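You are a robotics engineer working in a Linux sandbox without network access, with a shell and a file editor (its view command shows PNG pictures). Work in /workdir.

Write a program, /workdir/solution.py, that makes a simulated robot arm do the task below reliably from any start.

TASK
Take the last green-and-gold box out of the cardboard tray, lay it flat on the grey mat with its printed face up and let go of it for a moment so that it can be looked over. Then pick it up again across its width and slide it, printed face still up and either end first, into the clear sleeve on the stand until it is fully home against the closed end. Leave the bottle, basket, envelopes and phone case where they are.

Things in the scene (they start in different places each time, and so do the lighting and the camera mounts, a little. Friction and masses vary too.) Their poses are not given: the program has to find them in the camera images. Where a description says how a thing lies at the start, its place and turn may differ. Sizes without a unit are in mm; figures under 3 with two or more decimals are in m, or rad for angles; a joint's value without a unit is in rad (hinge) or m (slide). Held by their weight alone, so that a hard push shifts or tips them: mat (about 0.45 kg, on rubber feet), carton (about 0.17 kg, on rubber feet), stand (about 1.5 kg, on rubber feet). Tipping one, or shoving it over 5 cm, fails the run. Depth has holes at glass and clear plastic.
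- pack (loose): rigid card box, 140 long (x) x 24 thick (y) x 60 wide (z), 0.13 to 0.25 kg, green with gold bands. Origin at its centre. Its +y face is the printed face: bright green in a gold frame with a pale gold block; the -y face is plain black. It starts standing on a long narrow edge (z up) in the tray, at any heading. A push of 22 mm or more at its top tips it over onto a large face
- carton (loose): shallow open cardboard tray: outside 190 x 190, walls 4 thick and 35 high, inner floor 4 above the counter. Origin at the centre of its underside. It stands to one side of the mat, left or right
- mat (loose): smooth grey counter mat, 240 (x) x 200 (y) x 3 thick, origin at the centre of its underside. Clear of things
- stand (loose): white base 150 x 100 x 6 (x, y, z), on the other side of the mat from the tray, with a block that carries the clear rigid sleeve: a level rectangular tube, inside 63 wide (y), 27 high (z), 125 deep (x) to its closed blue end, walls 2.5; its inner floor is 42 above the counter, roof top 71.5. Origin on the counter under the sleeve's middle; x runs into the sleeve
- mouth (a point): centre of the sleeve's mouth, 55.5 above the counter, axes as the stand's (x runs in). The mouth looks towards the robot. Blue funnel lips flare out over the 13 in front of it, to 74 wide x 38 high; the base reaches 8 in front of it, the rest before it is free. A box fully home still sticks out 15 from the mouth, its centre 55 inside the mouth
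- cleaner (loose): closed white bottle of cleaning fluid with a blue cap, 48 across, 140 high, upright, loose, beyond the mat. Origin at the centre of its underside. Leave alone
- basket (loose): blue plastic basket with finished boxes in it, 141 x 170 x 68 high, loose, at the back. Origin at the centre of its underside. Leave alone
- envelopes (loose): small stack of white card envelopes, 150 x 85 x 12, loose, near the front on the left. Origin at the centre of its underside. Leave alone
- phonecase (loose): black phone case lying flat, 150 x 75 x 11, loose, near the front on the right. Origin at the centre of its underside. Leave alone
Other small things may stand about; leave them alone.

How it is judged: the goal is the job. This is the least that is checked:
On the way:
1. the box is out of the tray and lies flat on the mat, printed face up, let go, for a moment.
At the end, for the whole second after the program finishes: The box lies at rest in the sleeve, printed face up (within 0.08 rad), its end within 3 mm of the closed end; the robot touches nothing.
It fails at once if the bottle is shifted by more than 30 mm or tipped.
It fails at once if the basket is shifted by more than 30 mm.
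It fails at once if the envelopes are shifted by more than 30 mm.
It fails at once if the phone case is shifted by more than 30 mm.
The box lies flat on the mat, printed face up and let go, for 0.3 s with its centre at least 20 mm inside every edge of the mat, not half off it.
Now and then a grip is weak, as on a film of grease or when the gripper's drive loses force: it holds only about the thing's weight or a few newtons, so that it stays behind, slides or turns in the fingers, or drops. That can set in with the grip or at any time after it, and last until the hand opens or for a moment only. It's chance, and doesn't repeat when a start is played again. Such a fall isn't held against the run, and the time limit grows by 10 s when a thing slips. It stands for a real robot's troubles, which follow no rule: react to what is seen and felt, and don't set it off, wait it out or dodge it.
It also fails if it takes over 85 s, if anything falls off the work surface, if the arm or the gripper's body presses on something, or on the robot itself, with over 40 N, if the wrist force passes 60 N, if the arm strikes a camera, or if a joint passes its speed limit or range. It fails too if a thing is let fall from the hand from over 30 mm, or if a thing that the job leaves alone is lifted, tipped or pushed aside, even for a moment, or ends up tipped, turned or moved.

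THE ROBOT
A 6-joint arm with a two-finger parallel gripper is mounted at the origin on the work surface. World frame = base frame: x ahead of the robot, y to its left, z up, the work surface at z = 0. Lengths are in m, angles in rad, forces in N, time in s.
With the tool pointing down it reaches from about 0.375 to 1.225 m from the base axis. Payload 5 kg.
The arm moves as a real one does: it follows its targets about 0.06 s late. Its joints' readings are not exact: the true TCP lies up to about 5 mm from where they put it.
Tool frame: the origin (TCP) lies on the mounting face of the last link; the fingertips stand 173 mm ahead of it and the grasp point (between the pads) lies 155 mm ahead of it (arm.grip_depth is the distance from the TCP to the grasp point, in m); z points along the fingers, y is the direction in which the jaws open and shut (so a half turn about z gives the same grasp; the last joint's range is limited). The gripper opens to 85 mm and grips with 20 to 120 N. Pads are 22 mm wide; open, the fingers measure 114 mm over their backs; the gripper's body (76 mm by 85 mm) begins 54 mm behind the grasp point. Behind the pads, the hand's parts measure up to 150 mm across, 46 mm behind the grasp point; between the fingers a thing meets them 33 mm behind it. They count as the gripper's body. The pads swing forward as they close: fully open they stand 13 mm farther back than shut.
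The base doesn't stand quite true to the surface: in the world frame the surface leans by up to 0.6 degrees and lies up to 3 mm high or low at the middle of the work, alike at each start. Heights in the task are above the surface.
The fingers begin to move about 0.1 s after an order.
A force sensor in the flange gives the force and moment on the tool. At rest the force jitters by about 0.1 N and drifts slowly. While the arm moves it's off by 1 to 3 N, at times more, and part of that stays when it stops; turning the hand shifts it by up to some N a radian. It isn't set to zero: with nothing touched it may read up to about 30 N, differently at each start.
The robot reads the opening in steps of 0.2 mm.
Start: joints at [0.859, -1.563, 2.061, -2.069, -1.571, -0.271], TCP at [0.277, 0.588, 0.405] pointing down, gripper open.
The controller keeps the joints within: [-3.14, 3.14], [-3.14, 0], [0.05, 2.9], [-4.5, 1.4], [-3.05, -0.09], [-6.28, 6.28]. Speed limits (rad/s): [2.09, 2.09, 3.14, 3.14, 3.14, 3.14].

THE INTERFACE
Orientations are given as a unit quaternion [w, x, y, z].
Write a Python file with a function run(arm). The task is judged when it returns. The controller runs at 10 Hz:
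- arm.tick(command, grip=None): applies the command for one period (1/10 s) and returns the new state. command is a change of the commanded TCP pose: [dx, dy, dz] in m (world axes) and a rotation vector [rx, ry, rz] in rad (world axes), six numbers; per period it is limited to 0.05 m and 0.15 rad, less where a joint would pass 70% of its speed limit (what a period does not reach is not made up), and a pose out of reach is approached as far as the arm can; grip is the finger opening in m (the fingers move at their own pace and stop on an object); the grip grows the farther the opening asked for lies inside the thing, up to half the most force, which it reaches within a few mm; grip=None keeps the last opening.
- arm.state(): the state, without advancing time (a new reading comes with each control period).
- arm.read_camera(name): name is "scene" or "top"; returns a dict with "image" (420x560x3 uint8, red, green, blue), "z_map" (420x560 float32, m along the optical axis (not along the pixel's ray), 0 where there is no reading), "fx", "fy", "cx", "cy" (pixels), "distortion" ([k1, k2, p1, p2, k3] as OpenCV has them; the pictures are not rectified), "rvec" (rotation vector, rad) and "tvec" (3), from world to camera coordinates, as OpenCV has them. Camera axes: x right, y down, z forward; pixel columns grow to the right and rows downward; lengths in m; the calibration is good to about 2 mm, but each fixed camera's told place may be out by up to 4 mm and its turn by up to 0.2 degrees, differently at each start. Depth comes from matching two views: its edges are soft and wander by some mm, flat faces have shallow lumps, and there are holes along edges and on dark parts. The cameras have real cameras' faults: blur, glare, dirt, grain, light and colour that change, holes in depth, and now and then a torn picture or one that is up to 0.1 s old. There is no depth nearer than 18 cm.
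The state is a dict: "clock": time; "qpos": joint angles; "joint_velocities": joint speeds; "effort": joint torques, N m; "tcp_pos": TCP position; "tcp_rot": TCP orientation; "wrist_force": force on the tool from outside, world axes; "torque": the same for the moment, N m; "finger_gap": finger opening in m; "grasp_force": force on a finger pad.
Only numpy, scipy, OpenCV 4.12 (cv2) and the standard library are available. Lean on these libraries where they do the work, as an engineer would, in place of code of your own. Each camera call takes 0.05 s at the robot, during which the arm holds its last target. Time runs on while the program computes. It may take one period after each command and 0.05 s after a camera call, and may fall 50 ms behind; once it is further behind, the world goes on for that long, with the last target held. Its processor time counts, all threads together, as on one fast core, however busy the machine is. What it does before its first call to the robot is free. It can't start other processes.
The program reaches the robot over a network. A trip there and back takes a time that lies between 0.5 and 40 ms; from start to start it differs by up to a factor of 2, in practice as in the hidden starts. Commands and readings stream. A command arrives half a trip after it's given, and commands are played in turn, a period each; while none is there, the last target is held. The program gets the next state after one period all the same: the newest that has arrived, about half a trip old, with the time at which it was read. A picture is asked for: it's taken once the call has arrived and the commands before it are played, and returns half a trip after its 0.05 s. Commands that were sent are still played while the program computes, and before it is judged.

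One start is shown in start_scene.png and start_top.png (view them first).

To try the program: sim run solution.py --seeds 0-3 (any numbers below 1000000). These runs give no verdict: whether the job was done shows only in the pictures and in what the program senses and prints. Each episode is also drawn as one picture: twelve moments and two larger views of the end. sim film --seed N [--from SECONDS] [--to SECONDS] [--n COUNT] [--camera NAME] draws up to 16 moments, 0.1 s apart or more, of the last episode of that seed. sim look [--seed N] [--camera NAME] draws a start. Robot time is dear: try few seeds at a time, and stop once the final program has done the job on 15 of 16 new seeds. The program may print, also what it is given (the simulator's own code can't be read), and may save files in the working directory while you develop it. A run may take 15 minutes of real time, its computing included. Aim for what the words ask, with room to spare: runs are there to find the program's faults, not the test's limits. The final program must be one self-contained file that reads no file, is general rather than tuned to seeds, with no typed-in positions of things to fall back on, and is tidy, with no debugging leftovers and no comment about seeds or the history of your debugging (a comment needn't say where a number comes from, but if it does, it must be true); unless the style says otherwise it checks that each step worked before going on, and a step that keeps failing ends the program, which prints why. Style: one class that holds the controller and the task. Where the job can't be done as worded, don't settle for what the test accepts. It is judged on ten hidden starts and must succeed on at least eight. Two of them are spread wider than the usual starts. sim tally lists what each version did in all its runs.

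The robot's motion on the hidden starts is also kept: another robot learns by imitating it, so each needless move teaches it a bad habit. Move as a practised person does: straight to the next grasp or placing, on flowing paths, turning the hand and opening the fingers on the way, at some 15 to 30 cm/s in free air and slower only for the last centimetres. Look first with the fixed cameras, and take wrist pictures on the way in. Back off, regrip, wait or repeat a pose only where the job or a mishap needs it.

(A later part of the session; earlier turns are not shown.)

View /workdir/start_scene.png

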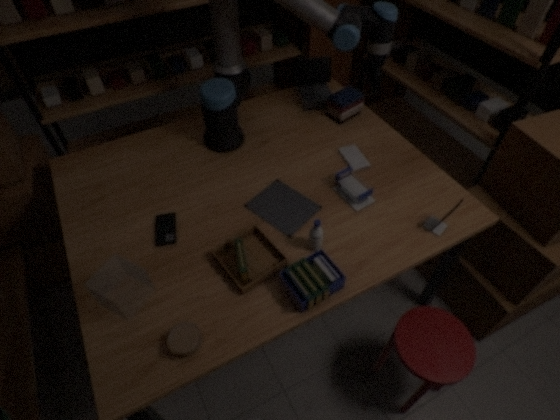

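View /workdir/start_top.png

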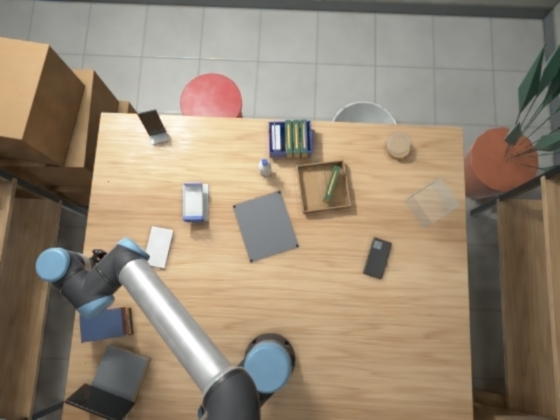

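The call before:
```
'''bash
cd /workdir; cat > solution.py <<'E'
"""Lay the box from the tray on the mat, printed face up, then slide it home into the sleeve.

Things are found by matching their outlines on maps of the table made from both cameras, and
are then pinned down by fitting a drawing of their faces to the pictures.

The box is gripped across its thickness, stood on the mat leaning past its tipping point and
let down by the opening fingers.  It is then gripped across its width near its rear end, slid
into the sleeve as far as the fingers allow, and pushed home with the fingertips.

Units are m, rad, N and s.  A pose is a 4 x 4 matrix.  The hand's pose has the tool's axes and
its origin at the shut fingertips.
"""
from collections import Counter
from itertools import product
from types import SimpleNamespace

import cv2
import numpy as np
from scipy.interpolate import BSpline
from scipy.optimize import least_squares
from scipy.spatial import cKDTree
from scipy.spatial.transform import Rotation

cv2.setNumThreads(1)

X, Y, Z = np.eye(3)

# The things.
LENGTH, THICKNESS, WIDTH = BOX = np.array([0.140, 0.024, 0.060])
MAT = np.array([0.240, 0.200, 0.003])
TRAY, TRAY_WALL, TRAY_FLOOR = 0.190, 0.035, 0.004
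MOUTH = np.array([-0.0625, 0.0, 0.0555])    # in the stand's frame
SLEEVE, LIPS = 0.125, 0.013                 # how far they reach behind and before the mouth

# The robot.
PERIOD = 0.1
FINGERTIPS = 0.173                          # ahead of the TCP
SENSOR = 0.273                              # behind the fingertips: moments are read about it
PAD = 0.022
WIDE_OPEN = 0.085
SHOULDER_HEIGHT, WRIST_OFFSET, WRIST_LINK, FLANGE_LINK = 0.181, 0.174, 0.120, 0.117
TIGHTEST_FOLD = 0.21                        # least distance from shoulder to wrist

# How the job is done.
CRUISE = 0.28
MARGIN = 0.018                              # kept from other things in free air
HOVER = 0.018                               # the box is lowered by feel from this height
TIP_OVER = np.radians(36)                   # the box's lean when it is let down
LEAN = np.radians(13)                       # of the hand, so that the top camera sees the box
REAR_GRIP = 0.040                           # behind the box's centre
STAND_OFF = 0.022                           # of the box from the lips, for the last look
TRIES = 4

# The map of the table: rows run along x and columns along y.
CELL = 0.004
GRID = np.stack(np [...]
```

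View /workdir/pics/z.png

```text
000 1.81 0.01 0.03 0.04 lean 13 [0.97 z232 c24 f438 t68] [0.48 z147 c25 f417 t63] [0.08 z82 c36 f332 t38] [0.06 z60 c36 f327 t0] [0.30 z47 c18 f230 t0]
001 1.66 0.01 0.03 0.01 lean 13 [0.62 z232 c36 f484 t61] [0.30 z114 c26 f443 t63] [0.08 z82 c36 f307 t38] [0.06 z60 c36 f299 t0] [0.32 z47 c18 f215 t0]
002 1.52 0.01 0.01 0.01 lean 13 [0.91 z232 c36 f451 t79] [0.35 z114 c14 f346 t44] [0.08 z82 c36 f252 t38] [0.06 z60 c36 f240 t0] [0.30 z47 c18 f240 t0]
003 1.47 0.01 0.02 0.02 lean 13 [0.65 z232 c36 f553 t19] [0.38 z114 c20 f426 t64] [0.08 z82 c36 f269 t38] [0.06 z60 c36 f259 t0] [0.33 z85 c18 f228 t0]
004 1.42 0.01 0.04 0.01 lean 13 [1.01 z232 c36 f447 t84] [0.35 z114 c24 f392 t43] [0.08 z82 c36 f228 t38] [0.06 z60 c36 f213 t0] [0.28 z47 c18 f210 t0]
005 1.59 0.01 0.02 0.02 lean 13 [0.62 z232 c36 f564 t43] [0.43 z114 c11 f367 t48] [0.08 z82 c36 f230 t38] [0.06 z60 c36 f215 t0] [0.17 z47 c18 f215 t0]
006 1.55 0.02 0.02 0.01 lean 13 [0.85 z232 c30 f437 t84] [0.32 z114 c24 f472 t39] [0.08 z82 c36 f401 t38] [0.06 z60 c36 f399 t0] [0.43 z47 c18 f212 t0]
007 1.81 0.01 0.03 0.01 lean 13 [0.55 z232 c36 f446 t19] [0.34 z114 c22 f446 t84] [0.08 z82 c36 f333 t38] [0.06 z60 c36 f326 t0] [0.31 z47 c18 f280 t0]
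008 1.61 0.01 0.03 0.02 lean 13 [0.87 z232 c36 f458 t18] [0.32 z114 c19 f395 t92] [0.08 z82 c36 f238 t38] [0.06 z60 c36 f225 t0] [0.29 z47 c18 f225 t0]
009 1.57 0.01 0.02 0.01 lean 13 [0.56 z232 c36 f477 t40] [0.36 z114 c24 f296 t39] [0.08 z82 c36 f235 t38] [0.06 z60 c36 f218 t0] [0.18 z47 c18 f218 t0]
010 1.25 0.01 0.03 0.02 lean 13 [0.97 z232 c36 f419 t51] [0.42 z114 c22 f393 t37] [0.08 z82 c36 f232 t38] [0.06 z60 c36 f218 t0] [0.20 z47 c18 f218 t0]
011 1.56 0.01 0.03 0.01 lean 13 [0.84 z232 c36 f423 t21] [0.34 z114 c25 f309 t63] [0.08 z82 c36 f231 t38] [0.06 z60 c36 f216 t0] [0.29 z47 c18 f216 t0]
012 1.68 0.01 0.02 0.01 lean 13 [0.53 z232 c36 f480 t33] [0.40 z114 c18 f349 t53] [0.08 z82 c36 f228 t38] [0.06 z60 c36 f213 t0] [0.15 z47 c18 f213 t0]
013 1.73 0.02 0.03 0.04 lean 13 [0.42 z232 c36 f516 t37] [0.35 z114 c10 f516 t75] [0.08 z82 c36 f389 t38] [0.06 z60 c36 f386 t0] [0.32 z47 c18 f242 t0]
014 1.83 0.01 0.03 0.02 lean 13 [0.48 z232 c36 f524 t16] [0.44 z114 c30 f429 t82] [0.08 z82 c36 f238 t38] [0.06 z60 c36 f222 t0] [0.34 z85 c18 f222 t0]
015 1.80 0.01 0.03 0.02 lean 13 [0.56 z232 c22 f569 t57] [0.38 z114 c16 f380 t38] [0.08 z82 c36 f232 t38] [0.06 z60 c36 f218 t0] [0.19 z47 c18 f218 t0]
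016 1.69 0.01 0.02 0.01 lean 13 [0.41 z232 c36 f486 t14] [0.32 z114 c22 f373 t78] [0.08 z82 c36 f230 t38] [0.06 z60 c36 f216 t0] [0.34 z47 c18 f216 t0]
017 1.72 0.01 0.03 0.01 lean 13 [0.97 z232 c36 f400 t60] [0.37 z114 c27 f370 t36] [0.08 z82 c36 f237 t38] [0.06 z60 c36 f224 t0] [0.22 z47 c18 f224 t0]
018 1.69 0.01 0.02 0.01 lean 13 [0.51 z232 c36 f538 t45] [0.49 z114 c26 f315 t80] [0.08 z82 c36 f240 t38] [0.06 z60 c36 f225 t0] [0.14 z47 c18 f225 t0]
019 1.64 0.01 0.02 0.01 lean 13 [0.46 z232 c36 f519 t83] [0.37 z114 c20 f402 t49] [0.08 z82 c36 f252 t38] [0.06 z60 c36 f240 t0] [0.26 z47 c18 f240 t0]
020 1.57 0.01 0.03 0.01 lean 13 [0.59 z232 c36 f517 t53] [0.39 z114 c25 f284 t81] [0.08 z82 c36 f240 t38] [0.06 z60 c36 f222 t0] [0.18 z47 c18 f222 t0]
021 1.46 0.01 0.02 0.01 lean 13 [0.82 z232 c36 f443 t75] [0.32 z114 c25 f309 t47] [0.08 z82 c36 f233 t38] [0.06 z60 c36 f218 t0] [0.20 z47 c18 f218 t0]
022 1.74 0.02 0.03 0.01 lean 13 [0.56 z232 c36 f578 t38] [0.35 z114 c21 f449 t90] [0.08 z82 c36 f285 t38] [0.06 z60 c36 f276 t0] [0.35 z85 c18 f222 t0]
023 1.71 0.01 0.03 0.02 lean 13 [0.90 z232 c36 f468 t47] [0.32 z114 c24 f423 t43] [0.08 z82 c36 f261 t38] [0.06 z60 c36 f250 t0] [0.32 z47 c18 f250 t0]
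```

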